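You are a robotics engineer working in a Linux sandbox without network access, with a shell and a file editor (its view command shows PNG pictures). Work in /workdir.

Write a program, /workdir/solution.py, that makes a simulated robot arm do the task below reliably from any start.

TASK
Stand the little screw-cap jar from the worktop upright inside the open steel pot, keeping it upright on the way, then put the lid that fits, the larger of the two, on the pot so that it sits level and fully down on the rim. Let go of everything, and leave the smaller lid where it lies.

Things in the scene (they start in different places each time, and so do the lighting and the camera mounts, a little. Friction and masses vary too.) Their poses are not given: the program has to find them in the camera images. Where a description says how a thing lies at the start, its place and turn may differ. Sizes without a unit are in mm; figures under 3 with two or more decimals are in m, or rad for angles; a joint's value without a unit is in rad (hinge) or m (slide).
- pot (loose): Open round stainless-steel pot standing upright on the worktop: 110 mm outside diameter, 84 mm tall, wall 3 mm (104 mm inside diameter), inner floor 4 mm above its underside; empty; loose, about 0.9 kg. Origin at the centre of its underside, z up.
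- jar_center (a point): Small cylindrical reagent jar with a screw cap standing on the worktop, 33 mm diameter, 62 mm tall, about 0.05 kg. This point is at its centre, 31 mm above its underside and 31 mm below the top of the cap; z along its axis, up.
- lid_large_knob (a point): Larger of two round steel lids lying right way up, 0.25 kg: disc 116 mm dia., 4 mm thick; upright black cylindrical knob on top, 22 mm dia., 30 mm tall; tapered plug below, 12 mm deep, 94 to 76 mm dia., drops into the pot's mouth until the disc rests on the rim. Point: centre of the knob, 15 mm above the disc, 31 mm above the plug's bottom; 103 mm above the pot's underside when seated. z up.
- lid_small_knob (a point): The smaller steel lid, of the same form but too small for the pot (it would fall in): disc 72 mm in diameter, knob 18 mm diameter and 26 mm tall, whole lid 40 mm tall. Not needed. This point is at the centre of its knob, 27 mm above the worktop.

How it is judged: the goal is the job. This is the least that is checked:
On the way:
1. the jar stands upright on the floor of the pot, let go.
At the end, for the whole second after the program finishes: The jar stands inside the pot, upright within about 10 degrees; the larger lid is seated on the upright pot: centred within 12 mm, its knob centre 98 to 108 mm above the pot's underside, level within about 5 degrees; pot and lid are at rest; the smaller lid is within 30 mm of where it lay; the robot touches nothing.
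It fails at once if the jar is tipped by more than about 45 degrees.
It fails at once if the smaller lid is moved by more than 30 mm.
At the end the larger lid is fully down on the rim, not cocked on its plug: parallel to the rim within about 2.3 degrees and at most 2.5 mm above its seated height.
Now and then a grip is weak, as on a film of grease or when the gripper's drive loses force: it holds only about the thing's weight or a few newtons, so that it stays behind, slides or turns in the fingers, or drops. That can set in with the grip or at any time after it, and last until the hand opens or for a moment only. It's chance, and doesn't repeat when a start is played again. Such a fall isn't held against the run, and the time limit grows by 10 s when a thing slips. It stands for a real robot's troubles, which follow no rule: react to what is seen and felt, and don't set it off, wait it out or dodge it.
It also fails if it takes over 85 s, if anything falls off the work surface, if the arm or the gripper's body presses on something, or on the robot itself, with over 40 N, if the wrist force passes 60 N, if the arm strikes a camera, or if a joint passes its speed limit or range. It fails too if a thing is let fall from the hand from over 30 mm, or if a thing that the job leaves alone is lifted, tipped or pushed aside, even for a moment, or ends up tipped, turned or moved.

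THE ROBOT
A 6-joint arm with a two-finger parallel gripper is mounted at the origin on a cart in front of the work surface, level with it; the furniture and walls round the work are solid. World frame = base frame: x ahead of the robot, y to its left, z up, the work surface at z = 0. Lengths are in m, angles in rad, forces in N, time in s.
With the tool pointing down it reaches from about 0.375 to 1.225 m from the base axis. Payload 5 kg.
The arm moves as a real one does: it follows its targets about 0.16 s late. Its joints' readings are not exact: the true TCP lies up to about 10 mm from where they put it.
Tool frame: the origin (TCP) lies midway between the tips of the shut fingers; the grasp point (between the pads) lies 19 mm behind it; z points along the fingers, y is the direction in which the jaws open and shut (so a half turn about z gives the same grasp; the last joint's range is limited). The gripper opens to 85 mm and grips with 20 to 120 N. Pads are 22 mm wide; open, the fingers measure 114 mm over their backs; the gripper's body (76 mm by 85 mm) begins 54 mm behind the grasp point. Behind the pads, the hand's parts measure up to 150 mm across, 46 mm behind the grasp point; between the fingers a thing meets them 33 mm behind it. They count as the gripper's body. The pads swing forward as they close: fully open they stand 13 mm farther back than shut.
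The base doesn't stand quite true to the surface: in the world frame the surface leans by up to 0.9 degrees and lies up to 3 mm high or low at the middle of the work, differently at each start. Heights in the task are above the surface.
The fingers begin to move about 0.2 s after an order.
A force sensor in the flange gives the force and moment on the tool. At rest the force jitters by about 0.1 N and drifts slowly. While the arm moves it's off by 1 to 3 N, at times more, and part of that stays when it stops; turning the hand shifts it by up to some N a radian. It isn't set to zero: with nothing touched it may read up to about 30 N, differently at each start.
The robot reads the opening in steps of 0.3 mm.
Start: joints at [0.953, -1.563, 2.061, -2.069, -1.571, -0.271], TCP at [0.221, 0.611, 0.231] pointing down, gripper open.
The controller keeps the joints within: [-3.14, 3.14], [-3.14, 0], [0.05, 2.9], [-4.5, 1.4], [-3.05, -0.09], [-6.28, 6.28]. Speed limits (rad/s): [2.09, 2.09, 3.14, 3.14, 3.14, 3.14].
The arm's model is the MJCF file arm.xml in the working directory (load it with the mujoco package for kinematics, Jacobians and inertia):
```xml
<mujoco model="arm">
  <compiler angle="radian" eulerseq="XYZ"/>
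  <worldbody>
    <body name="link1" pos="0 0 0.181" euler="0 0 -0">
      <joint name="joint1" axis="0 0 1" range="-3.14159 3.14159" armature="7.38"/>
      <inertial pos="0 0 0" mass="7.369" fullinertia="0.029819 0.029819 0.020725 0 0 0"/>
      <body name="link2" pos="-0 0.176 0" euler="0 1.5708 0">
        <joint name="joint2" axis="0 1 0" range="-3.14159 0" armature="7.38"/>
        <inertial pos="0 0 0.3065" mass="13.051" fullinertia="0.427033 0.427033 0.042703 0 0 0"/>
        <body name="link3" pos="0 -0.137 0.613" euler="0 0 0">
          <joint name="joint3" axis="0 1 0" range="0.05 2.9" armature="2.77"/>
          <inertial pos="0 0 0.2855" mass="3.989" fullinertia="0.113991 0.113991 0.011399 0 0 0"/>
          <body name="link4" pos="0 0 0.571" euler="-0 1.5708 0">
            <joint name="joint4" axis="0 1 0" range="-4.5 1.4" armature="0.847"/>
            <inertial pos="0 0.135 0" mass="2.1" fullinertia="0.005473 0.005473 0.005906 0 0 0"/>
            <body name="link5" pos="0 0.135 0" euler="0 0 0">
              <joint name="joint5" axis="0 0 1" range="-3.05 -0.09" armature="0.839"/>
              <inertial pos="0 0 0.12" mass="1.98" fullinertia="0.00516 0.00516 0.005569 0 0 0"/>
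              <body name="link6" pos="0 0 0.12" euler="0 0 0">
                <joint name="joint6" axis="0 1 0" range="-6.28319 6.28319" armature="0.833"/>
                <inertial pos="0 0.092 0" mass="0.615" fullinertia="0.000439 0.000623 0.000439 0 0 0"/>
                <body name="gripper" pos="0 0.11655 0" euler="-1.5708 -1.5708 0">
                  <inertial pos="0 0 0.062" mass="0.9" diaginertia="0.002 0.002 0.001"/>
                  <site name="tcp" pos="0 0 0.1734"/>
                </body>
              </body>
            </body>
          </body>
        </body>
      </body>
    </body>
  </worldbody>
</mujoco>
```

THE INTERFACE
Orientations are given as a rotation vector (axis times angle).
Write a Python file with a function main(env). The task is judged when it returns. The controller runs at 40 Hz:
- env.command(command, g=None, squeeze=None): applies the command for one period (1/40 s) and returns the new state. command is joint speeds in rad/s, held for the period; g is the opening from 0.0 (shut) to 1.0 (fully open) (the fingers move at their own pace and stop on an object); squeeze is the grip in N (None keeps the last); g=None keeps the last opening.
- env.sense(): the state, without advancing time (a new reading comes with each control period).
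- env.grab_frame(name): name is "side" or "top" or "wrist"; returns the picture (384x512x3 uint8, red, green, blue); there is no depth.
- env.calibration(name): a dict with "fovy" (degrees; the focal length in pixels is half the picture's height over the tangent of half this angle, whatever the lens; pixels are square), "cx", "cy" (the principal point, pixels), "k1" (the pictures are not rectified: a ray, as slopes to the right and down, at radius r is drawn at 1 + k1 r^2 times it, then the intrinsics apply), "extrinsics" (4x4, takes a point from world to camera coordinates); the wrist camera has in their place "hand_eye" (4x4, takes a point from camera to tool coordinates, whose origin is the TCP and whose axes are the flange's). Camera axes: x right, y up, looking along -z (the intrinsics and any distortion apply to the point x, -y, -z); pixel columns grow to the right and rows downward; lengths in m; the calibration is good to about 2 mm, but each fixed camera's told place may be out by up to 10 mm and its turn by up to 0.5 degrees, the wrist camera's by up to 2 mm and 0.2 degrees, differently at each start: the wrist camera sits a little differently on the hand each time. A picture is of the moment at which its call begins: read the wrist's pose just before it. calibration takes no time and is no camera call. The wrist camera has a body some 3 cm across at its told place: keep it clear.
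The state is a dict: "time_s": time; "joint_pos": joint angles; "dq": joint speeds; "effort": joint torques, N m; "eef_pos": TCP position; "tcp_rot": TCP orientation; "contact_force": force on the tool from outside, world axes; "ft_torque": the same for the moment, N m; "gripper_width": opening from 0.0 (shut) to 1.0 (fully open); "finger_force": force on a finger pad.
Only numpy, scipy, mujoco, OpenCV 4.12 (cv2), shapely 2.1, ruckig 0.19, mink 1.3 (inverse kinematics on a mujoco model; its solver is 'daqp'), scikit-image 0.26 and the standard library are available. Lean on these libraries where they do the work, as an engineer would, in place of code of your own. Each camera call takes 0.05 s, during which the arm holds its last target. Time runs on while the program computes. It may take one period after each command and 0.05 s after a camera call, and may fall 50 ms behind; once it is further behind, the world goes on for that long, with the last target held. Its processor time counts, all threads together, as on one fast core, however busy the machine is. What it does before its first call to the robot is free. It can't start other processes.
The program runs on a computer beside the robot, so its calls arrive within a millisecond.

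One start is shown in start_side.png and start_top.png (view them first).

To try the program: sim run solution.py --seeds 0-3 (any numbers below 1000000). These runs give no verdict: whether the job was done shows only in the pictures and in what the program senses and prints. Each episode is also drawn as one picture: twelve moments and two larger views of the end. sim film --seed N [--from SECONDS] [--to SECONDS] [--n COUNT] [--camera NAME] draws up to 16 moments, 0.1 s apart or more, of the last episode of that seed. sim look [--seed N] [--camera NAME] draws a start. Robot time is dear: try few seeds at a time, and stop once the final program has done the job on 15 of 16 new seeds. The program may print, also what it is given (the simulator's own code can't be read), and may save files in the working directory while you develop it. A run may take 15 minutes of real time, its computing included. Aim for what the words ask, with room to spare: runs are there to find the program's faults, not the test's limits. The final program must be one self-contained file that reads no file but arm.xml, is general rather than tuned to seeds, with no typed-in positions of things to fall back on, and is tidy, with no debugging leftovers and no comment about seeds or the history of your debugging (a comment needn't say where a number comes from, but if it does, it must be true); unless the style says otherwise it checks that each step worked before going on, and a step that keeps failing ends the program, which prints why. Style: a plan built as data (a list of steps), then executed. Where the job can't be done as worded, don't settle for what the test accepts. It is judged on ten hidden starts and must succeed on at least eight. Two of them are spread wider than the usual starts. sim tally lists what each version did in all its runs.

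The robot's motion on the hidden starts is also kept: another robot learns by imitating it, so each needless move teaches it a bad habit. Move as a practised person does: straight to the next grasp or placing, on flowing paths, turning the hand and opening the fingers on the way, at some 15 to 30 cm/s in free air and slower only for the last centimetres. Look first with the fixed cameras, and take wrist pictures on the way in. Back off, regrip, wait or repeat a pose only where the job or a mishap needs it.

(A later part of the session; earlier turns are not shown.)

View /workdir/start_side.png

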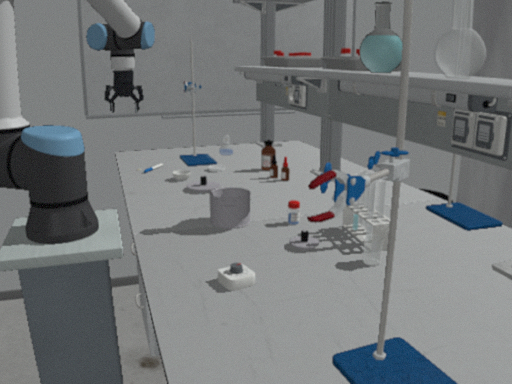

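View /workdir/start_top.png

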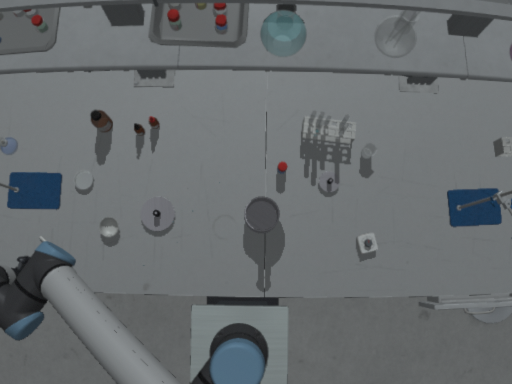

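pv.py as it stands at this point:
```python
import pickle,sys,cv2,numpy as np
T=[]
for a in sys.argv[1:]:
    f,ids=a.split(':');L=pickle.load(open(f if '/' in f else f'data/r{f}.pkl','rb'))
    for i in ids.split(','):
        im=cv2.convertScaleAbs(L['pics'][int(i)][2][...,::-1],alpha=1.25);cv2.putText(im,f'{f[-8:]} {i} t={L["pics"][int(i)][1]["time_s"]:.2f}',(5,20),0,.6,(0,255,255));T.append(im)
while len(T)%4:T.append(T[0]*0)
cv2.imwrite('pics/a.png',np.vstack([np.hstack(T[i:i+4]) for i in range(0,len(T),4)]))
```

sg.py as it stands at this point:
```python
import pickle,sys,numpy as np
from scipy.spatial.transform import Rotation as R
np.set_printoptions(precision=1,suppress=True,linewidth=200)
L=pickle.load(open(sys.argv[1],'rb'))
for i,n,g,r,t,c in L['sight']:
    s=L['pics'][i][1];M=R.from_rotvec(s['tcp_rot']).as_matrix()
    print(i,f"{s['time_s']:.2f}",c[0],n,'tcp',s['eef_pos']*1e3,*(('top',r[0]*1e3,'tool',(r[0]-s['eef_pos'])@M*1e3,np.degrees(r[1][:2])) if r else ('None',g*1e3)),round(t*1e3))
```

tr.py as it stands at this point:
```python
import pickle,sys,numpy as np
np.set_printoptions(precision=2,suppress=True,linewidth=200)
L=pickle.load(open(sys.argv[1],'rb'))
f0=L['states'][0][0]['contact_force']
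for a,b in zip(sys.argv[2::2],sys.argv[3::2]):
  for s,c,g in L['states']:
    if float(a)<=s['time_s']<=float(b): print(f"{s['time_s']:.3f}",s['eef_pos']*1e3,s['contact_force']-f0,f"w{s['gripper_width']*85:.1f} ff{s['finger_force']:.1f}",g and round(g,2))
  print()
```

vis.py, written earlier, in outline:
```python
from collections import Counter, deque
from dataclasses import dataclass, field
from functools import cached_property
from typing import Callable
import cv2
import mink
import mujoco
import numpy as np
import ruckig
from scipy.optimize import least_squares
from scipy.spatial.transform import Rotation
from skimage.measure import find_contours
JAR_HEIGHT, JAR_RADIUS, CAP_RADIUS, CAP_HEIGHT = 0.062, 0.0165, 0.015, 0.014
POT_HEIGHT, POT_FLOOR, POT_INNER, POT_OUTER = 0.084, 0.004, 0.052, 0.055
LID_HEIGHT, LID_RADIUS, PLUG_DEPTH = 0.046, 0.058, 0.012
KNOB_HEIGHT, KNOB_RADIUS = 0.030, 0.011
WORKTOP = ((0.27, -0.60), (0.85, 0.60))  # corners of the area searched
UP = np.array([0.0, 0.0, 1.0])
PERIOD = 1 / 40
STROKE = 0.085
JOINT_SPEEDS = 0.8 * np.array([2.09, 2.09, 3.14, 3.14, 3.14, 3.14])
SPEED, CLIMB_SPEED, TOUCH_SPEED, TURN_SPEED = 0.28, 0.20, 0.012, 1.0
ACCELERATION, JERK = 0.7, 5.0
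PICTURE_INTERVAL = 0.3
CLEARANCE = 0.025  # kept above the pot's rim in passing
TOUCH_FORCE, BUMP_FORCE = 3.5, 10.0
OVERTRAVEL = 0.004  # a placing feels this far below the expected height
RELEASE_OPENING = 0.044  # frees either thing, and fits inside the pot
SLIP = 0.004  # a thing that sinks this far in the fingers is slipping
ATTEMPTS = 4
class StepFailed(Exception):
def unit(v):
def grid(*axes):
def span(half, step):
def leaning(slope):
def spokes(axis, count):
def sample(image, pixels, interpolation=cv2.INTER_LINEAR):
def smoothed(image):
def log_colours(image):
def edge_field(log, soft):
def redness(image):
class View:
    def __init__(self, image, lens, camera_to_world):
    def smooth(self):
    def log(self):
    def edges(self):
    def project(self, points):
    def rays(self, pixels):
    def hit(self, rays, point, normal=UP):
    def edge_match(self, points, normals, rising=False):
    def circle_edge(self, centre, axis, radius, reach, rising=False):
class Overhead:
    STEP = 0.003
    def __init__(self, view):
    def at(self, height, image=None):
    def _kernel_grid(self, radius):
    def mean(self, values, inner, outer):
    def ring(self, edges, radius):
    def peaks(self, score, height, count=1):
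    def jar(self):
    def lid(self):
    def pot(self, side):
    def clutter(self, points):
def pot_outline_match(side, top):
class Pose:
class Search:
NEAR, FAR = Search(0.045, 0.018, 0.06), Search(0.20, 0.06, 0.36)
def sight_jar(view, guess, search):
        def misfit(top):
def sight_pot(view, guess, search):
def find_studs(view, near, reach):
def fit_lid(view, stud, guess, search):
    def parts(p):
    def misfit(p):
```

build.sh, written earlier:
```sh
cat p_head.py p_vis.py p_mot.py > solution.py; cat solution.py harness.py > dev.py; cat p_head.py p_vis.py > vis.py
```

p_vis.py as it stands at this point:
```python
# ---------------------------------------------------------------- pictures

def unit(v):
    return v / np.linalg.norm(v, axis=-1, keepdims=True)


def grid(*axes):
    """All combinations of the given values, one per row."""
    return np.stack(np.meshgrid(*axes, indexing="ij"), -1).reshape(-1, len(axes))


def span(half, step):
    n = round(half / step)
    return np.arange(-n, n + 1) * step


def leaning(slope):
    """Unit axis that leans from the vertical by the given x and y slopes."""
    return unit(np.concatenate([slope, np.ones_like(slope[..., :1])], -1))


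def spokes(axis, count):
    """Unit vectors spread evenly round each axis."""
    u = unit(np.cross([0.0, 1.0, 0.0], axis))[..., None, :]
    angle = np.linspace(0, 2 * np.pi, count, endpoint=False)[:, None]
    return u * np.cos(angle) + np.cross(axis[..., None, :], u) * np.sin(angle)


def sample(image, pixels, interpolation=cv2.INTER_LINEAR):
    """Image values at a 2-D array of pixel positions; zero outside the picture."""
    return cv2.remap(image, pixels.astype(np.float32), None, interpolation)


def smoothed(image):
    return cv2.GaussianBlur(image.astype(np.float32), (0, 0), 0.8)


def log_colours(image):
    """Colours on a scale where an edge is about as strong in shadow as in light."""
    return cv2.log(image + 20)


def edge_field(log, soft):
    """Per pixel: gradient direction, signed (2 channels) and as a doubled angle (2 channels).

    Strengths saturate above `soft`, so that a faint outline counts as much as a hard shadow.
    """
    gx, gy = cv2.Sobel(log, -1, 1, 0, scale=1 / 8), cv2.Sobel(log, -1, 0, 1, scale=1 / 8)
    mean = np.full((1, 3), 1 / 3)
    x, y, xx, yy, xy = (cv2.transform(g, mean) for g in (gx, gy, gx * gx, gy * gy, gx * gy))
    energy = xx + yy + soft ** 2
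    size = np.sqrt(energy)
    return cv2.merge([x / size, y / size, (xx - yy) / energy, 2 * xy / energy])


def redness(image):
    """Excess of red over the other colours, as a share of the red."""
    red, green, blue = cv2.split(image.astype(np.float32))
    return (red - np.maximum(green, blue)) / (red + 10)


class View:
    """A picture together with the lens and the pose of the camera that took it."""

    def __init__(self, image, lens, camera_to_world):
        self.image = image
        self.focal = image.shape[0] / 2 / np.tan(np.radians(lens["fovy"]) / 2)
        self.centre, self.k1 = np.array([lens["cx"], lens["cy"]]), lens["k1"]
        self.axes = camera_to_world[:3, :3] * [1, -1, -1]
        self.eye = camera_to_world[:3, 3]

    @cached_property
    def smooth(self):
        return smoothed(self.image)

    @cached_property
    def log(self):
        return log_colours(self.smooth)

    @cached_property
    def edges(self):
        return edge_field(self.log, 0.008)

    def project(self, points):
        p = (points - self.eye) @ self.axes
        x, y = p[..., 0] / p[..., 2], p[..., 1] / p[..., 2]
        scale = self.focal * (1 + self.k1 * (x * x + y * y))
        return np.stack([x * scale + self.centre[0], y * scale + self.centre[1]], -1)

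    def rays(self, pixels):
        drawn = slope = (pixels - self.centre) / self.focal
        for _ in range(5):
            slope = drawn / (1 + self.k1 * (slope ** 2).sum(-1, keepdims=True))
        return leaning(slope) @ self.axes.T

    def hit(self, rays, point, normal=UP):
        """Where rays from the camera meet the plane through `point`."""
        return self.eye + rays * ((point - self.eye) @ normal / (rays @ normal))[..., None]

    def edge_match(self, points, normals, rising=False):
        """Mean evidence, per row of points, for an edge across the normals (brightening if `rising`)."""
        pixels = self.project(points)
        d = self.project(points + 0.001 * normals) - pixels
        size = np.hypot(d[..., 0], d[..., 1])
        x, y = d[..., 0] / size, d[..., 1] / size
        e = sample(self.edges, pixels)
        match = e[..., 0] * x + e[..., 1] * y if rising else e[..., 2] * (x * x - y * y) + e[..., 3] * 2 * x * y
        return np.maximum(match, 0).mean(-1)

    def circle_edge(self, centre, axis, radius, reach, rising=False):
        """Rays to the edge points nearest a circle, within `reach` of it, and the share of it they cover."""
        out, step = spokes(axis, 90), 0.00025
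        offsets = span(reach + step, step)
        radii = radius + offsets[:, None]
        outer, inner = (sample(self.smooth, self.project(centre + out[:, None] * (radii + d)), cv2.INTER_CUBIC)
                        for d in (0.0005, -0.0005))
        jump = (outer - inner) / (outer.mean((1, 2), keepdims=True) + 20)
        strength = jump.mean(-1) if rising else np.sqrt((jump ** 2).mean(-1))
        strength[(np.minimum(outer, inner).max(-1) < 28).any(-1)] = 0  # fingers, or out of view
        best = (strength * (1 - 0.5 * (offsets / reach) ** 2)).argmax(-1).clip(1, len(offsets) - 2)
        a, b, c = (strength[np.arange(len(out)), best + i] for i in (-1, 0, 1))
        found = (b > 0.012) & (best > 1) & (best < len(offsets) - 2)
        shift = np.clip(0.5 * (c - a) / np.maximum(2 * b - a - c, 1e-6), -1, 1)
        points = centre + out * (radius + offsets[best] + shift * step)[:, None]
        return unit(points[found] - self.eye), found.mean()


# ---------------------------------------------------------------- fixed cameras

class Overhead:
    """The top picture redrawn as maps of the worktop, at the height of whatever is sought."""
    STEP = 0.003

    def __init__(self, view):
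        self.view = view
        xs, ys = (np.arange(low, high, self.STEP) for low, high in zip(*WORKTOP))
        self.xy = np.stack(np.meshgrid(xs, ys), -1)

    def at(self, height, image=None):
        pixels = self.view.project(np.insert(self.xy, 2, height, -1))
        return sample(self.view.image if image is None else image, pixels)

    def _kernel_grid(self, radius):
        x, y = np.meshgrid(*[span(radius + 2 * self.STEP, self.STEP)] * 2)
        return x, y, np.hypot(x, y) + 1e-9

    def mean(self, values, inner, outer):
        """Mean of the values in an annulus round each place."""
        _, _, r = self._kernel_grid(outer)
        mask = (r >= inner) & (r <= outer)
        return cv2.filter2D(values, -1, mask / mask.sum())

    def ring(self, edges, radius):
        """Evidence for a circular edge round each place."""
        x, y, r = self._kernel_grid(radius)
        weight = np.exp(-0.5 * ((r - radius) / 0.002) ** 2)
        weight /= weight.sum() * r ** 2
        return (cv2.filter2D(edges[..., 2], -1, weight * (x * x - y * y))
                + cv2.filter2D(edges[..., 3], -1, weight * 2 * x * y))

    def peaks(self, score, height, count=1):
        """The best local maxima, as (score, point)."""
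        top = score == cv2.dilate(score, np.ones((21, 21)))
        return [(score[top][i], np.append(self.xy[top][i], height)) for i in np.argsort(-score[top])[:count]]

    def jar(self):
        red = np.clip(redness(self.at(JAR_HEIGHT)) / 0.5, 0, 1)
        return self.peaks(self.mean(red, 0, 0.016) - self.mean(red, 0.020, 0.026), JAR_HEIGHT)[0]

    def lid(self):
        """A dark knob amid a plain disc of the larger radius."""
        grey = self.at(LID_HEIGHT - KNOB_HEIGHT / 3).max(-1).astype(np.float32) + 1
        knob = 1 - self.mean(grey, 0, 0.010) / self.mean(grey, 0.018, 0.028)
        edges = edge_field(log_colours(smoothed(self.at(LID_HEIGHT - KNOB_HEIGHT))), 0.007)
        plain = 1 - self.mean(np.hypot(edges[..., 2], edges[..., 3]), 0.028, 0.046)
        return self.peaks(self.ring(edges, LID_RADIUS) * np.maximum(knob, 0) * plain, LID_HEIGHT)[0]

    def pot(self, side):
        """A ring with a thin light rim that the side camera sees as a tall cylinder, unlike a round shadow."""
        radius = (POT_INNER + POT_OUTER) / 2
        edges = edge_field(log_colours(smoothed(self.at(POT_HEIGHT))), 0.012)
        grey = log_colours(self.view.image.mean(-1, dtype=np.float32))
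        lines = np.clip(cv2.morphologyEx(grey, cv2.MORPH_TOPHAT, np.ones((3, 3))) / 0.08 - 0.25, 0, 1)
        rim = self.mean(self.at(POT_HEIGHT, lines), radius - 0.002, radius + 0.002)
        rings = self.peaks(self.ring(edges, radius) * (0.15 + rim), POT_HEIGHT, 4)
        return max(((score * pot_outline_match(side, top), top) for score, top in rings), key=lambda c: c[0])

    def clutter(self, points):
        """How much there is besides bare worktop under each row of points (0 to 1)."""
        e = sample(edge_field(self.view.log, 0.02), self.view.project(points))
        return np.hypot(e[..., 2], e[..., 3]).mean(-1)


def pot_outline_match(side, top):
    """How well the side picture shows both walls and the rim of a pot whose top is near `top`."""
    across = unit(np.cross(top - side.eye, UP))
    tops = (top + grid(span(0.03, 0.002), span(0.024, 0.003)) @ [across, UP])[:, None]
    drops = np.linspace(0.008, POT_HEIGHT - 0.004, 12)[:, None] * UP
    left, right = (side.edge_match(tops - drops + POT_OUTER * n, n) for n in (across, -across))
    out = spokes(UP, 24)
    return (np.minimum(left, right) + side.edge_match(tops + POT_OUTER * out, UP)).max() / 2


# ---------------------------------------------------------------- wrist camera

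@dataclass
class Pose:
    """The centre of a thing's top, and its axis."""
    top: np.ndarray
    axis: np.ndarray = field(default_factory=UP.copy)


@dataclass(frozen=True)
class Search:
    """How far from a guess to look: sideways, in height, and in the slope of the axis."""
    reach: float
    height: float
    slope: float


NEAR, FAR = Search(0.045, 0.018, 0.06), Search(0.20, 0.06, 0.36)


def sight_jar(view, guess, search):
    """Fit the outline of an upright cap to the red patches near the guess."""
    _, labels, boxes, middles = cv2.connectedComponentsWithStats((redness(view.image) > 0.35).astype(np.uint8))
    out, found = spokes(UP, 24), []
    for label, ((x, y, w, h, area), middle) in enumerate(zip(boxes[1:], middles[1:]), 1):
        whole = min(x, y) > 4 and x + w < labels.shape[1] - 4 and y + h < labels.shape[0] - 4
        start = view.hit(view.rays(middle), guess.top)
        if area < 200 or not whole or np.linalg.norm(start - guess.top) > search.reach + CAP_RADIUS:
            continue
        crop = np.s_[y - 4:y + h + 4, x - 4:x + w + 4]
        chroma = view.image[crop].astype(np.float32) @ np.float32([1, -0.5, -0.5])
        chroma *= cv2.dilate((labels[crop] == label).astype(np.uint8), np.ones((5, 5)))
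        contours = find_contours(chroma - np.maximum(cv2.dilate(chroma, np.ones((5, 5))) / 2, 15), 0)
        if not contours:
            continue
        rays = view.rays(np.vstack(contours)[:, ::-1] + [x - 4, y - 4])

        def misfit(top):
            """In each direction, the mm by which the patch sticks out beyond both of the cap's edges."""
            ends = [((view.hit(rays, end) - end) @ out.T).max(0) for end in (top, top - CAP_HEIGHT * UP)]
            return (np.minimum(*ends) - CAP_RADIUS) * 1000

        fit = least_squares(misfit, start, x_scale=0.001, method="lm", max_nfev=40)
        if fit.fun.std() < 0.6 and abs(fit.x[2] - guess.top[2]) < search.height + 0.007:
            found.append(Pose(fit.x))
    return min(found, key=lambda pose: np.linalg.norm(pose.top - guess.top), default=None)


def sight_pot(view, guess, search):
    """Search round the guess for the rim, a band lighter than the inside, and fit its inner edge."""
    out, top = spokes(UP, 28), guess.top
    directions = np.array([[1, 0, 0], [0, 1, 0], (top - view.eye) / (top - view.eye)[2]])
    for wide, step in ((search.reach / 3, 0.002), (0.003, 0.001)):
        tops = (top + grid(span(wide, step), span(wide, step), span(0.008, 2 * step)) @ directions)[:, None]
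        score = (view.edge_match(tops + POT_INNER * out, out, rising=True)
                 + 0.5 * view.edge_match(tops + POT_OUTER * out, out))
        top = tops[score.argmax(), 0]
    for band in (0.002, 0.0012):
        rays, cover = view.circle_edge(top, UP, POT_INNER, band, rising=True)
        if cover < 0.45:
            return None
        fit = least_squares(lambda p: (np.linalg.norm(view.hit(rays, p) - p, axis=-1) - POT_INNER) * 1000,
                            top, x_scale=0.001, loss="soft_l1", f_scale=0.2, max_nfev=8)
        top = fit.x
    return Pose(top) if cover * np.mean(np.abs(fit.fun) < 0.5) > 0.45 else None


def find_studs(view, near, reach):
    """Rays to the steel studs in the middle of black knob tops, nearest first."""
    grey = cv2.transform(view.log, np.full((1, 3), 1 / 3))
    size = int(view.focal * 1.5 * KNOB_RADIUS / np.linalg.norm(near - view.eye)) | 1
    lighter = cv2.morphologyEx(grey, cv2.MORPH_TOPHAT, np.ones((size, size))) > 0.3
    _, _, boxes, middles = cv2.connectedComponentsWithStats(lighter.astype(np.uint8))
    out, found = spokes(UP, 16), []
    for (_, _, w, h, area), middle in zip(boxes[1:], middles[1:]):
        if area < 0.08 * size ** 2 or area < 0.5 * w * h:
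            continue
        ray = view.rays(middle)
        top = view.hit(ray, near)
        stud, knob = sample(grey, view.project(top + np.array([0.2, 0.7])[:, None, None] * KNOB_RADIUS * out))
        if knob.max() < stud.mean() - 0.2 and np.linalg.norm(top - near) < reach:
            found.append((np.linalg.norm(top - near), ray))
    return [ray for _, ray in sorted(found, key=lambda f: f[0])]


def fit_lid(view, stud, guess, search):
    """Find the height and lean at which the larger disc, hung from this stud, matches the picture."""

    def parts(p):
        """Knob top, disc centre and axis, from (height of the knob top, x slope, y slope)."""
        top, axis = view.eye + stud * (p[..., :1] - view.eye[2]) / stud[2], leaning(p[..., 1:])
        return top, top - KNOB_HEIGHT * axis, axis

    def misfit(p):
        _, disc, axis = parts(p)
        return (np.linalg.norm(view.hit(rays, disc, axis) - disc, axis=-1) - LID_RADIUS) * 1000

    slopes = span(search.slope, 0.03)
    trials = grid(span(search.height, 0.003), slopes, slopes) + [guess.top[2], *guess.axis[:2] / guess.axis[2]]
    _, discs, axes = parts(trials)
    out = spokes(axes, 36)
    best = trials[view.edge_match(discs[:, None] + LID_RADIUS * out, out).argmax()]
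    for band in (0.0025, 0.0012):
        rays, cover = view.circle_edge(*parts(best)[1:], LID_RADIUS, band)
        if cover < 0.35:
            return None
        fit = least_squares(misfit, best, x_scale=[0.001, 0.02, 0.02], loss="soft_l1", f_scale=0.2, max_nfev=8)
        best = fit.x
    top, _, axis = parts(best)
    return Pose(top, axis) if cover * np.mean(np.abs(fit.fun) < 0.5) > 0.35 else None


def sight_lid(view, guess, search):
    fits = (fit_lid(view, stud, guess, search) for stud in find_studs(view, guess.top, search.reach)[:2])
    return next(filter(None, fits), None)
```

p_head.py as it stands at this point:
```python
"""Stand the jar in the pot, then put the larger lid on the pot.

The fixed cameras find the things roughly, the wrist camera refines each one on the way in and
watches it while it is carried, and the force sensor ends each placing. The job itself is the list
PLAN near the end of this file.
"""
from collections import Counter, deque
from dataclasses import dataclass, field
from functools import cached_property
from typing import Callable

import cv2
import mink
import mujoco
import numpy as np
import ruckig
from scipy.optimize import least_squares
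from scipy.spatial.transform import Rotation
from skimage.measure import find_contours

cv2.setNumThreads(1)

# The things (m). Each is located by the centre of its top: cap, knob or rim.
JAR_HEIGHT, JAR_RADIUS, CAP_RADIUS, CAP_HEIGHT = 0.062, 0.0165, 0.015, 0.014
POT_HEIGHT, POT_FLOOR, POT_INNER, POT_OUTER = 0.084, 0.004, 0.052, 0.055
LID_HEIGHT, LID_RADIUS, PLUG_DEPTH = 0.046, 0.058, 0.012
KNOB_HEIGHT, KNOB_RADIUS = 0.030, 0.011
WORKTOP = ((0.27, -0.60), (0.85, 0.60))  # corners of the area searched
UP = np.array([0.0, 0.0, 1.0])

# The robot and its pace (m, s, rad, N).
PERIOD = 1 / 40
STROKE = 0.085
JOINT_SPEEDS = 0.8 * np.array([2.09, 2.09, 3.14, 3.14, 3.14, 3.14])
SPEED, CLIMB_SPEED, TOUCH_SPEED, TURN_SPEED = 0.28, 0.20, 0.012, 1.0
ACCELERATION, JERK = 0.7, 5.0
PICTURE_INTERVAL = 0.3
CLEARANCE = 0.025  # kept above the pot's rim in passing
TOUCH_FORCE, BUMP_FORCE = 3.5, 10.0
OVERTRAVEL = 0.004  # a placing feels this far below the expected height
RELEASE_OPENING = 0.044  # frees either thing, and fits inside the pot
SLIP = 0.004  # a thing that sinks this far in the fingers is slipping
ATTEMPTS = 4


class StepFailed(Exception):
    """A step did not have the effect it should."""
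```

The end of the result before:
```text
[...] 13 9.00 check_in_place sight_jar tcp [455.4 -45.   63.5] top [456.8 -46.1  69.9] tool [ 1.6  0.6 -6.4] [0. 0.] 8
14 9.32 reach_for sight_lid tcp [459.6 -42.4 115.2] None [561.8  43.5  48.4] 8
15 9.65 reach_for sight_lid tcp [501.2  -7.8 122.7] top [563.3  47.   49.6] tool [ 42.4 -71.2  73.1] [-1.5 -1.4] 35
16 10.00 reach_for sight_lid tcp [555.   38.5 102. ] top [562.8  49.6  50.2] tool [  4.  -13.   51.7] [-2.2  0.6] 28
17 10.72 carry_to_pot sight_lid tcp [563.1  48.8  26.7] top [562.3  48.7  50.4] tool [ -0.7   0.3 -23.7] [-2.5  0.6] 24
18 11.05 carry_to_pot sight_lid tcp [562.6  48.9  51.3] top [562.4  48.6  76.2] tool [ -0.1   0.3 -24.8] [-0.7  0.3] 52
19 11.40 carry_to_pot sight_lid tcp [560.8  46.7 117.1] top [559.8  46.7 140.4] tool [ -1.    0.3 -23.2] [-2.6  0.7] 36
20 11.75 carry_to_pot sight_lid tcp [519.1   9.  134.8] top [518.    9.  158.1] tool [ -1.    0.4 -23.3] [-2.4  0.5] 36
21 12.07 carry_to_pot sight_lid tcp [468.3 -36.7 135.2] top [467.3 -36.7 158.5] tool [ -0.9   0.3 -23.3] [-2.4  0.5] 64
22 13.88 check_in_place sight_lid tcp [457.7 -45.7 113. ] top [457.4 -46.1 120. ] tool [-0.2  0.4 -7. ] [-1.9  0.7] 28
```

```bash
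cd /workdir; python3 pv.py 8261872712591:15,16,20,23 8237428107809:10,11,12,19; python3 sg.py data/r8257735361675.pkl | head -30;python3 tr.py data/r8257735361675.pkl 4.6 6.2
```

View /workdir/pics/a.png

```text
2 1.43 reach_for sight_jar tcp [419.2 475.7 166.3] None [609. 345.  62.] 8
3 1.75 reach_for sight_jar tcp [494.2 424.4 147.7] top [609.3 341.3  73.5] tool [ 39.1 136.5  74.2] [0. 0.] 10
4 2.10 reach_for sight_jar tcp [570.6 369.9 128. ] top [608.9 341.7  74.6] tool [19.2 43.4 53.5] [0. 0.] 8
5 3.05 carry_to_pot sight_jar tcp [609.1 341.8  53.7] top [610.4 341.4  75.6] tool [  1.    0.9 -21.8] [0. 0.] 4
6 3.38 recover sight_jar tcp [608.8 341.7  78.5] top [610.  341.3 100.4] tool [  1.    0.9 -21.9] [0. 0.] 4
7 3.73 recover sight_jar tcp [608.2 342.3 125.7] top [609.4 341.9 147.6] tool [  1.    0.9 -21.9] [0. 0.] 8
8 4.05 recover sight_jar tcp [607.7 342.2  85. ] top [608.9 341.7 106.8] tool [  0.9   0.9 -21.8] [0. 0.] 8
9 5.47 recover sight_jar tcp [607.8 342.2  49.5] top [608.5 341.6  74.5] tool [  0.4   0.8 -25. ] [0. 0.] 4
10 5.80 recover sight_jar tcp [607.8 342.3  49.6] top [608.4 341.7  74.5] tool [  0.3   0.8 -24.9] [0. 0.] 8
11 6.60 carry_to_pot sight_jar tcp [608.7 341.8  53.8] top [609.6 341.2  75.7] tool [  0.7   0.9 -21.9] [0. 0.] 8
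12 6.92 recover sight_jar tcp [608.3 341.6  78.5] top [609.2 341.1  93.2] tool [  0.6   0.9 -14.7] [0. 0.] 8
13 7.28 recover sight_jar tcp [608.  342.4 125.8] top [608.9 341.8 140.2] tool [  0.6   0.9 -14.4] [0. 0.] 11
14 8.68 recover sight_jar tcp [607.6 342.3  60.9] top [608.  341.4  74.6] tool [ -0.    0.9 -13.6] [0. 0.] 8
15 9.03 recover sight_jar tcp [607.6 342.3  60.9] top [608.  341.5  74.5] tool [  0.    0.9 -13.6] [0. 0.] 8
16 9.93 carry_to_pot sight_jar tcp [608.2 341.6  53.8] top [609.1 341.   75.7] tool [  0.6   0.9 -21.8] [0. 0.] 7
17 10.28 carry_to_pot sight_jar tcp [607.9 341.4  83.2] top [608.8 340.9 104.8] tool [  0.5   0.9 -21.7] [0. 0.] 11
18 10.62 carry_to_pot sight_jar tcp [605.1 327.5 148.2] top [605.9 326.8 169.7] tool [  0.4   0.9 -21.5] [0. 0.] 7
19 10.95 carry_to_pot sight_jar tcp [592.4 256.  161.6] top [593.3 255.4 183.4] tool [  0.5   0.9 -21.8] [0. 0.] 8
20 11.28 carry_to_pot sight_jar tcp [578.9 166.7 161.7] top [579.9 166.1 183.7] tool [  0.6   0.9 -22. ] [0. 0.] 8
20 11.28 carry_to_pot sight_pot tcp [578.9 166.7 161.7] None [560.9  71.7  96.4] 223
21 11.61 carry_to_pot sight_jar tcp [567.1  98.5 161.5] top [568.1  98.  183.7] tool [  0.7   0.9 -22.2] [0. 0.] 9
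21 11.61 carry_to_pot sight_pot tcp [567.1  98.5 161.5] top [559.2  69.   90.5] tool [-19.5  23.5  71. ] [0. 0.] 638
22 11.93 carry_to_pot sight_jar tcp [560.2  72.2 144.8] top [561.2  71.7 167. ] tool [  0.7   0.9 -22.2] [0. 0.] 12
22 11.93 carry_to_pot sight_pot tcp [560.2  72.2 144.8] top [559.4  69.3  89.7] tool [-2.   2.2 55.1] [0. 0.] 48
23 12.26 carry_to_pot sight_jar tcp [558.4  69.7  84.6] top [559.5  69.3 107.1] tool [  0.8   0.9 -22.5] [0. 0.] 8
23 12.26 carry_to_pot sight_pot tcp [558.4  69.7  84.6] top [559.2  69.6  91. ] tool [ 0.7  0.4 -6.4] [0. 0.] 40
24 13.36 check_in_place sight_jar tcp [558.   70.   71.1] top [559.2  69.3  76. ] tool [ 0.8  1.1 -4.9] [0. 0.] 4
25 13.68 reach_for sight_lid tcp [557.6  65.5 122.9] top [ 509.5 -110.5   58.3] tool [-117.5  139.6   64.6] [-2.5 -1.6] 49
26 14.01 reach_for sight_lid tcp [543.4  12.1 129.9] None [ 509.5 -110.5   58.3] 8
27 14.36 reach_for sight_lid tcp [520.5 -76.3 128.7] top [ 507.5 -116.4   51.3] tool [-28.6  31.   77.4] [-0.6  0.1] 28
4.600 [607.68 342.16  56.59] [ 6.75 -4.37 -0.51] w32.6 ff5.5 0.0
4.625 [607.67 342.16  56.27] [ 6.26 -4.81 -0.51] w32.6 ff5.5 0.0
4.650 [607.7  342.16  55.96] [ 6.56 -4.42 -0.62] w32.6 ff5.5 0.0
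4.675 [607.67 342.15  55.62] [ 6.26 -4.37 -0.84] w32.6 ff5.5 0.0
4.700 [607.71 342.17  55.38] [ 6.21 -4.28 -0.3 ] w32.6 ff5.5 0.0
4.725 [607.73 342.16  55.07] [ 6.62 -4.36 -0.53] w32.6 ff5.5 0.0
4.750 [607.68 342.16  54.71] [ 6.46 -4.91 -0.14] w32.6 ff5.5 0.0
4.775 [607.69 342.16  54.42] [ 6.27 -4.9  -0.48] w32.6 ff5.5 0.0
4.800 [607.68 342.16  54.11] [ 6.47 -4.41 -0.8 ] w32.6 ff5.5 0.0
4.825 [607.68 342.16  53.82] [ 6.27 -4.47 -0.81] w32.6 ff5.5 0.0
4.850 [607.72 342.14  53.58] [ 6.42 -4.85  0.14] w32.6 ff5.6 0.0
4.875 [607.75 342.15  53.29] [ 6.31 -4.58  0.32] w32.6 ff5.7 0.0
4.900 [607.74 342.17  52.97] [ 6.49 -4.22  0.29] w32.6 ff5.7 0.0
4.925 [607.75 342.17  52.67] [ 6.4  -4.32  0.25] w32.6 ff5.8 0.0
4.950 [607.74 342.17  52.39] [ 6.54 -4.02  0.15] w32.6 ff5.8 0.0
4.975 [607.78 342.2   52.15] [ 6.24 -4.46 -0.13] w32.6 ff5.7 0.0
5.000 [607.8  342.21  51.83] [ 6.19 -4.28  0.33] w32.6 ff5.6 0.0
5.025 [607.76 342.19  51.51] [ 6.1  -4.23  0.15] w32.6 ff5.5 0.0
5.050 [607.77 342.21  51.22] [ 6.16 -4.4   0.48] w32.6 ff5.5 0.0
5.075 [607.79 342.2   50.91] [ 6.54 -4.71  0.25] w32.6 ff5.5 0.0
5.100 [607.74 342.21  50.59] [ 6.17 -4.46  0.22] w32.6 ff5.5 0.0
5.125 [607.78 342.2   50.28] [ 5.78 -4.5   0.17] w32.6 ff5.5 0.0
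5.150 [607.79 342.17  50.05] [ 5.87 -4.52  0.18] w32.6 ff5.5 0.0
5.175 [607.77 342.21  49.77] [ 5.91 -4.84  0.51] w32.6 ff5.5 0.0
5.200 [607.75 342.19  49.56] [ 5.89 -4.68  0.21] w32.6 ff5.5 0.0
5.225 [607.74 342.19  49.36] [ 6.23 -4.53  0.61] w32.6 ff5.5 0.52
5.250 [607.73 342.19  49.2 ] [ 5.98 -5.15  0.52] w32.6 ff5.5 0.52
5.275 [607.73 342.16  49.11] [ 6.17 -4.75  0.33] w32.6 ff5.5 0.52
5.300 [607.73 342.19  49.16] [ 6.5  -4.56 -0.67] w32.6 ff5.5 0.52
5.325 [607.74 342.18  49.22] [ 6.44 -4.73 -0.62] w32.6 ff5.5 0.52
5.350 [607.72 342.21  49.27] [ 6.47 -4.35  0.1 ] w32.6 ff5.5 0.52
5.375 [607.73 342.21  49.32] [ 6.3  -4.43 -0.38] w32.6 ff5.5 0.52
5.400 [607.78 342.2   49.42] [ 6.19 -4.44 -0.66] w32.6 ff5.5 0.52
5.425 [607.75 342.19  49.42] [ 6.28 -4.88  0.14] w34.8 ff0.0 0.52
5.450 [607.79 342.22  49.51] [ 6.27 -4.71  0.32] w38.6 ff0.0 0.52
5.475 [607.78 342.22  49.53] [ 6.21 -4.8   0.23] w42.1 ff0.0 0.52
5.550 [607.8  342.19  49.56] [ 6.43 -4.97  0.41] w44.0 ff0.0 0.52
5.575 [607.78 342.2   49.54] [ 6.49 -4.73 -0.41] w44.0 ff0.0 0.52
5.600 [607.78 342.21  49.57] [ 6.14 -5.21 -0.2 ] w44.0 ff0.0 0.52
5.625 [607.8  342.21  49.59] [ 6.27 -4.52  0.16] w44.0 ff0.0 0.52
5.650 [607.78 342.22  49.56] [ 6.15 -4.62  0.2 ] w44.0 ff0.0 0.52
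5.675 [607.75 342.22  49.57] [ 6.69 -4.77  0.1 ] w44.0 ff0.0 0.52
5.700 [607.75 342.22  49.53] [ 6.05 -4.53 -0.05] w44.0 ff0.0 0.52
5.725 [607.77 342.23  49.56] [ 6.3  -4.83  0.16] w44.0 ff0.0 0.52
5.750 [607.74 342.23  49.55] [ 6.38 -4.83 -0.21] w44.0 ff0.0 0.52
5.775 [607.82 342.22  49.57] [ 6.44 -4.8   0.4 ] w44.0 ff0.0 0.52
5.800 [607.76 342.25  49.55] [ 6.26 -4.68 -0.18] w44.0 ff0.0 0.52
5.875 [607.76 342.22  49.55] [ 6.27 -5.01  0.12] w44.0 ff0.0 0.71
5.900 [607.82 342.2   49.6 ] [ 6.35 -4.74  0.02] w44.0 ff0.0 0.71
5.925 [607.71 342.16  49.67] [ 6.58 -4.71 -0.56] w44.0 ff0.0 0.71
5.950 [607.69 342.12  50.08] [ 6.79 -4.84 -1.05] w44.0 ff0.0 0.71
5.975 [607.72 342.02  50.87] [ 6.35 -4.79 -0.69] w44.0 ff0.0 0.71
6.000 [607.76 341.95  51.99] [ 7.05 -4.02 -0.71] w44.0 ff0.0 0.71
6.025 [607.86 341.92  53.37] [ 6.33 -3.95 -0.39] w44.0 ff0.0 0.71
6.050 [608.02 341.87  54.8 ] [ 6.29 -4.43 -0.08] w44.0 ff0.0 0.71
6.075 [608.2  341.87  56.16] [ 6.52 -3.98  0.17] w46.5 ff0.0 0.71
6.100 [608.36 341.83  57.22] [ 6.69 -3.57  0.34] w50.0 ff0.0 0.71
6.125 [608.52 341.84  57.92] [ 6.61 -4.14  0.28] w53.5 ff0.0 0.71
6.150 [608.62 341.87  58.18] [ 7.01 -4.3   0.09] w57.0 ff0.0 0.71
6.175 [608.71 341.82  58.05] [ 6.73 -4.24  0.13] w59.5 ff0.0 0.0
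6.200 [608.65 341.81  57.59] [ 6.96 -4.33 -0.18] w59.8 ff0.0 0.0
```

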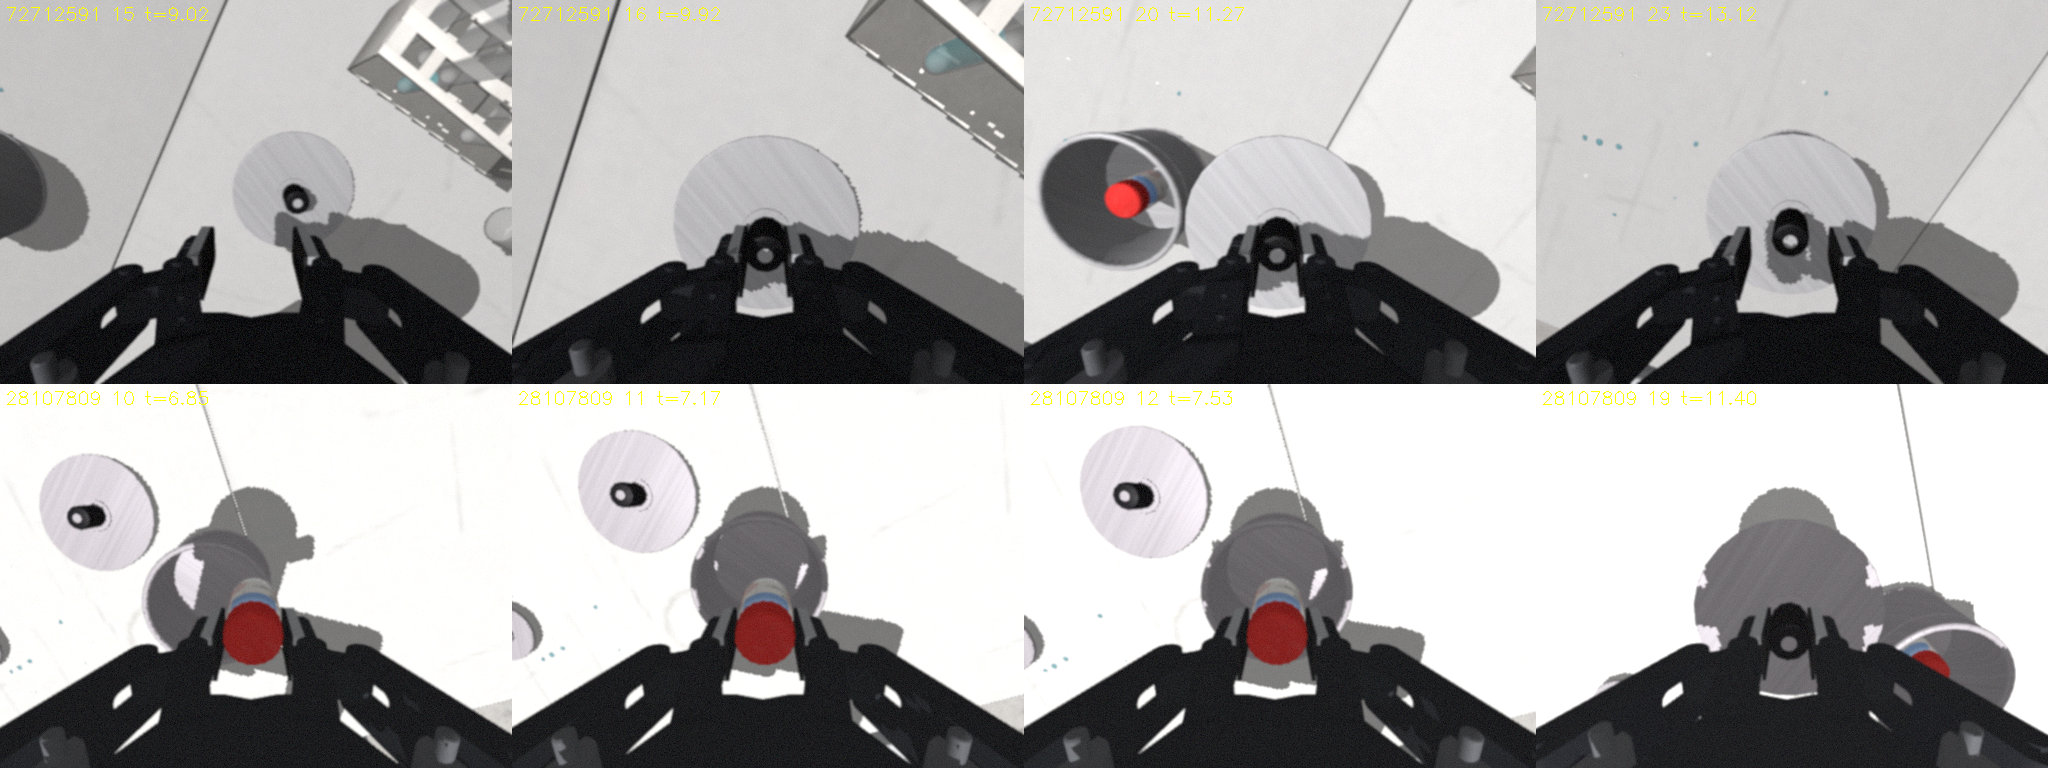

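```bash
cd /workdir; python3 - <<'E'
s=open('p_vis.py').read()
s=s.replace('''    def __init__(self, image, lens, camera_to_world):
        self.image = image
        self.focal = image.shape[0] / 2 / np.tan(np.radians(lens["fovy"]) / 2)
        self.centre, self.k1 = np.array([lens["cx"], lens["cy"]]), lens["k1"]
        self.axes = camera_to_world[:3, :3] * [1, -1, -1]
        self.eye = camera_to_world[:3, 3]
''','''    image: np.ndarray
    focal: float
    centre: np.ndarray
    k1: float
    axes: np.ndarray  # right, down and ahead, as columns
    eye: np.ndarray

    @classmethod
    def of(cls, image, lens, camera_to_world):
        focal = image.shape[0] / 2 / np.tan(np.radians(lens["fovy"]) / 2)
        return cls(image, focal, np.array([lens["cx"], lens["cy"]]), lens["k1"],
                   camera_to_world[:3, :3] * [1, -1, -1], camera_to_world[:3, 3])

    def around(self, point, radius):
        """The part that shows a level circle round the point, or None if that is out of view."""
        pixels = self.project(point + radius * spokes(UP, 12))
        (x0, y0), (x1, y1) = np.clip([pixels.min(0), pixels.max(0)], 0, self.image.shape[1::-1]).astype(int)
        if min(x1 - x0, y1 - y0) < 40:
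            return None
        return replace(self, image=self.image[y0:y1, x0:x1], centre=self.centre - [x0, y0])
''').replace('class View:','@dataclass\nclass View:').replace('''that took it."""

    image''','''that took it."""
    image''')
s=s.replace("1.5 * KNOB_RADIUS / np","0.85 * KNOB_RADIUS / np").replace("area < 0.08 * size ** 2","area < 0.2 * size ** 2")
s=s.replace('''        """Rays to the edge points nearest a circle, within `reach` of it, and the share of it they cover."""
        out, step = spokes(axis, 90), 0.00025''','''        """Rays to the edge points within `reach` of a circle, at most one on each of SPOKES spokes."""
        out, step = spokes(axis, SPOKES), 0.00025''').replace("return unit(points[found] - self.eye), found.mean()","return unit(points[found] - self.eye)")
s=s.replace('''def unit(v):''','''SPOKES = 90


def unit(v):''')
s=s.replace('''    for band in (0.002, 0.0012):
        rays, cover = view.circle_edge(top, UP, POT_INNER, band, rising=True)
        if cover < 0.45:
            return None
        fit = least_squares(lambda p: (np.linalg.norm(view.hit(rays, p) - p, axis=-1) - POT_INNER) * 1000,
                            top, x_scale=0.001, loss="soft_l1", f_scale=0.2, max_nfev=8)
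        top = fit.x
    return Pose(top) if cover * np.mean(np.abs(fit.fun) < 0.5) > 0.45 else None
''','''    for band in (0.0018, 0.0012):
        inner, outer = view.circle_edge(top, UP, POT_INNER, band, rising=True), view.circle_edge(top, UP, POT_OUTER, band)
        if len(inner) < 0.25 * SPOKES:
            return None
        rays, radii = np.vstack([inner, outer]), np.repeat([POT_INNER, POT_OUTER], [len(inner), len(outer)])
        fit = least_squares(lambda p: (np.linalg.norm(view.hit(rays, p) - p, axis=-1) - radii) * 1000,
                            top, x_scale=0.001, loss="soft_l1", f_scale=0.2, max_nfev=8)
        top = fit.x
    DBG.append((np.sum(np.abs(fit.fun[:len(inner)]) < 0.5),np.sum(np.abs(fit.fun[len(inner):]) < 0.5),np.median(fit.fun[:len(inner)]),np.median(fit.fun[len(inner):])))
    return Pose(top) if np.sum(np.abs(fit.fun) < 0.5) > 0.7 * SPOKES else None
''').replace("and fit its inner edge","and fit both its edges")
s=s.replace('''        rays, cover = view.circle_edge(*parts(best)[1:], LID_RADIUS, band)
        if cover < 0.35:''','''        rays = view.circle_edge(*parts(best)[1:], LID_RADIUS, band)
        if len(rays) < 0.35 * SPOKES:''').replace("cover * np.mean(np.abs(fit.fun) < 0.5) > 0.35","np.sum(np.abs(fit.fun) < 0.5) > 0.35 * SPOKES")
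s=s.replace("NEAR, FAR =","DBG=[]\nNEAR, FAR =")
open('p_vis.py','w').write(s)
E
sed -i 's/import dataclass, field/import dataclass, field, replace/' p_head.py; sh build.sh
cat > t9.py <<'E'
import pickle,glob,time,sys,vis
from vis import *
np.set_printoptions(precision=1,suppress=True,linewidth=200)
def mk(L,i):
    _,s,im=L['pics'][i];T=np.eye(4);T[:3,:3]=Rotation.from_rotvec(s['tcp_rot']).as_matrix();T[:3,3]=s['eef_pos']
    return View.of(im,L['cal']['wrist'],T@L['cal']['wrist']['hand_eye']),s
if __name__=='__main__':
  for f in sys.argv[1:]:
    L=pickle.load(open(f,'rb'));print(f)
    pot=[r[0] for i,n,g,r,t,c in L['sight'] if n=='sight_pot' and r][-1]
    rim=[r[0] for i,n,g,r,t,c in L['sight'] if n=='sight_jar' and r and c[0]=='check_in_place'][-1][2]+.018
    for i in range(2,len(L['pics'])):
        v,s=mk(L,i)
        if np.hypot(*(s['eef_pos']-pot)[:2])>.2: continue
        t0=time.process_time();v=v.around(pot,.085);vis.DBG.clear()
        r=v and sight_pot(v,Pose(pot+[.004,-.003,.003]),NEAR)
        print(i,[c for j,*_,c in L['sight'] if j==i][0],((s['eef_pos']-pot)*1e3).round(),r and (r.top-[*pot[:2],rim])*1e3,np.array(vis.DBG),round((time.process_time()-t0)*1e3))
    o=[]
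    for i,n,g,r,t,c in L['sight']:
        if n=='sight_lid':
            v=mk(L,i)[0].around(g,.1);r2=v and sight_lid(v,Pose(g),NEAR);o.append(f'{int(r is not None)}{int(r2 is not None)}')
    print(o)
E
export OMP_NUM_THREADS=1 OPENBLAS_NUM_THREADS=1; python3 t9.py data/r82*.pkl
```

```text
data/r8237428107809.pkl
2 ('reach_for', 'jar') [-18. -91.  59.] [-0.8 -0.1 -5.9] [[53.  30.   0.2 -0.3]] 31
3 ('reach_for', 'jar') [  10. -185.   49.] None [[16.  25.   0.4 -0.1]] 26
9 ('carry_to_pot', 'jar') [  19. -134.   66.] None [[23.  38.  -0.2  0.2]] 25
10 ('carry_to_pot', 'jar') [  5. -41.  66.] None [[34.  28.   0.1 -0.2]] 23
11 ('carry_to_pot', 'jar') [-4. -4. 65.] [1.  0.  1.2] [[25. 53. -0.  0.]] 26
12 ('carry_to_pot', 'jar') [-1.  0. 43.] [0.9 0.4 1.4] [[24.  53.   0.2 -0.1]] 26
13 ('check_in_place', 'jar') [ -1.   1. -21.] None [[22.  40.  -0.4  0.2]] 39
14 ('reach_for', 'lid') [ 3.  3. 31.] [ 0.9  0.8 -2.2] [[27.  38.  -0.6  0.3]] 30
15 ('reach_for', 'lid') [44. 38. 38.] None [[21.  36.  -0.6  0.4]] 28
16 ('reach_for', 'lid') [98. 84. 17.] None [[27.  17.  -0.2  0.3]] 23
17 ('carry_to_pot', 'lid') [106.  95. -58.] None [] 16
18 ('carry_to_pot', 'lid') [106.  95. -33.] None [] 16
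19 ('carry_to_pot', 'lid') [104.  92.  33.] None [[18.  11.  -0.1  0.1]] 25
20 ('carry_to_pot', 'lid') [62. 55. 50.] None [[16.  10.   0.4 -0.7]] 26
21 ('carry_to_pot', 'lid') [11.  9. 51.] None [[17.  13.   0.1 -0.1]] 26
22 ('check_in_place', 'lid') [ 1.  0. 28.] None [[18.  29.   0.4 -0.3]] 25
['01', '11', '11', '11', '11', '11', '11', '11', '11']
data/r8237493269464.pkl
4 ('reach_for', 'jar') [ 96. 158.  41.] None [] 19
5 ('reach_for', 'jar') [138. 114.  18.] None [] 16
6 ('carry_to_pot', 'jar') [142. 109. -41.] None [] 0
7 ('carry_to_pot', 'jar') [142. 109. -12.] None [] 0
8 ('carry_to_pot', 'jar') [131. 100.  53.] None [] 15
9 ('carry_to_pot', 'jar') [69. 51. 67.] None [[20.  30.   0.4 -0.3]] 24
10 ('carry_to_pot', 'jar') [13.  8. 66.] [0.9 0.2 0.6] [[34.  42.  -0.5  0.4]] 25
11 ('carry_to_pot', 'jar') [ 3.  0. 66.] [ 0.9 -0.7 -0.6] [[44.  46.  -0.3  0.3]] 25
12 ('carry_to_pot', 'jar') [ 0. -1. 27.] None [[49.  11.  -0.4  0.8]] 28
13 ('check_in_place', 'jar') [ -1.  -1. -20.] None [[27.  19.  -0.5  0.5]] 26
14 ('reach_for', 'lid') [-9. 19. 38.] [ 1.1 -0.1 -1.3] [[59.  31.  -0.3  0.5]] 25
15 ('reach_for', 'lid') [-39.  99.  39.] [0.9 1.7 2.1] [[57.  66.  -0.3  0.2]] 23
21 ('carry_to_pot', 'lid') [-60. 156.  51.] [ 0.3 -1.6 -4.9] [[38. 32. -0.  0.]] 25
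22 ('carry_to_pot', 'lid') [-28.  72.  52.] [ 1.7 -0.1 -0.8] [[36.  41.  -0.1  0.1]] 23
23 ('carry_to_pot', 'lid') [-5. 11. 52.] None [[17.  24.  -0.1  0.1]] 19
24 ('check_in_place', 'lid') [ 0. -1. 31.] None [[21.  15.  -0.  -0.1]] 19
['11', '11', '11', '11', '11', '11', '11', '11', '11', '11', '11']
data/r8257735361675.pkl
19 ('carry_to_pot', 'jar') [ 33. 186.  71.] None [[ 8.  13.   0.5 -0.5]] 23
20 ('carry_to_pot', 'jar') [20. 97. 71.] None [[13.  38.  -0.3  0.1]] 21
21 ('carry_to_pot', 'jar') [ 8. 29. 71.] None [[23.  38.  -0.3  0.1]] 23
22 ('carry_to_pot', 'jar') [ 1.  3. 54.] [ 0.5 -0.2  1.3] [[36.  37.  -0.4  0.2]] 28
23 ('carry_to_pot', 'jar') [-1.  0. -6.] [ 0.6 -0.8 -2.4] [[37.  31.  -0.1  0. ]] 30
24 ('check_in_place', 'jar') [ -1.   0. -20.] [0.5 0.  0.7] [[35.  29.  -0.4  0.3]] 26
25 ('reach_for', 'lid') [-2. -4. 32.] [ 0.5 -1.  -3.3] [[47.  32.  -0.1  0. ]] 23
26 ('reach_for', 'lid') [-16. -58.  39.] [-0.1 -1.1 -4.6] [[46.  34.   0.3 -0.5]] 25
27 ('reach_for', 'lid') [ -39. -146.   38.] [-0.4 -0.5 -5.7] [[38.  30.   0.1 -0.1]] 24
28 ('reach_for', 'lid') [ -50. -182.  -10.] None [] 15
29 ('carry_to_pot', 'lid') [ -52. -186.  -63.] None [] 0
30 ('carry_to_pot', 'lid') [ -52. -185.  -33.] None [] 16
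31 ('carry_to_pot', 'lid') [ -47. -172.   33.] None [[30.  25.  -0.   0.1]] 25
32 ('carry_to_pot', 'lid') [ -29. -102.   51.] None [[26.  31.   0.6 -0.7]] 27
33 ('carry_to_pot', 'lid') [ -8. -24.  50.] None [[13.  17.   0.8 -0.6]] 26
34 ('carry_to_pot', 'lid') [-1. -0. 48.] None [[14.  20.   0.1 -0.1]] 19
35 ('check_in_place', 'lid') [-1.  0. 28.] None [[35.  20.   0.3 -0.5]] 19
['11', '00', '11', '11', '00', '11', '11', '11', '11', '11', '11']
data/r8261872712591.pkl
2 ('reach_for', 'jar') [-4. 88. 64.] [ 0.9 -1.8 -4.9] [[40.  28.  -0.   0.1]] 24
3 ('reach_for', 'jar') [41.  1. 50.] [ 0.7 -1.1 -5.4] [[50.  42.   0.1 -0.3]] 23
4 ('reach_for', 'jar') [ 81. -77.  39.] None [[22.  23.   0.4 -0.3]] 23
5 ('reach_for', 'jar') [  98. -125.   10.] None [[21.  17.   0.3 -0.4]] 24
6 ('carry_to_pot', 'jar') [  97. -126.  -43.] None [] 17
7 ('carry_to_pot', 'jar') [  97. -126.  -14.] None [] 14
8 ('carry_to_pot', 'jar') [  89. -114.   51.] [-2.4  2.2 -7.4] [[27.  46.   0.3 -0.2]] 23
9 ('carry_to_pot', 'jar') [ 45. -58.  61.] None [[21.  35.   0.5 -0.2]] 22
10 ('carry_to_pot', 'jar') [ 2. -4. 61.] [ 0.3  0.3 -2.8] [[56.  44.  -0.1  0.1]] 22
11 ('carry_to_pot', 'jar') [-2.  1. 41.] [ 0.3 -0.4 -2.4] [[52.  29.  -0.1  0.2]] 25
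12 ('check_in_place', 'jar') [ -2.   0. -22.] [0.2 0.5 0.2] [[43.  33.  -0.2  0.2]] 26
13 ('reach_for', 'lid') [ 34. -71.  38.] [ 0.1 -0.8 -5. ] [[32.  43.   0.2 -0.2]] 25
14 ('reach_for', 'lid') [  77. -159.   38.] None [[31.  28.  -0.2  0.2]] 21
20 ('carry_to_pot', 'lid') [  56. -116.   51.] [-1.6  2.4 -7.5] [[52.  41.   0.3 -0.5]] 21
21 ('carry_to_pot', 'lid') [ 18. -37.  51.] None [[26.  22.   0.3 -0.4]] 22
22 ('carry_to_pot', 'lid') [ 1. -1. 44.] None [[16.  16.   0.1 -0.2]] 23
23 ('check_in_place', 'lid') [-0.  0. 33.] None [[23.  10.   0.2 -0.6]] 21
24 ('check_in_place', 'lid') [ 0.  0. 83.] None [[ 5.  14.   0.8 -0.4]] 18
['00', '11', '11', '01', '00', '00', '00', '00', '00', '00', '01', '11']
```

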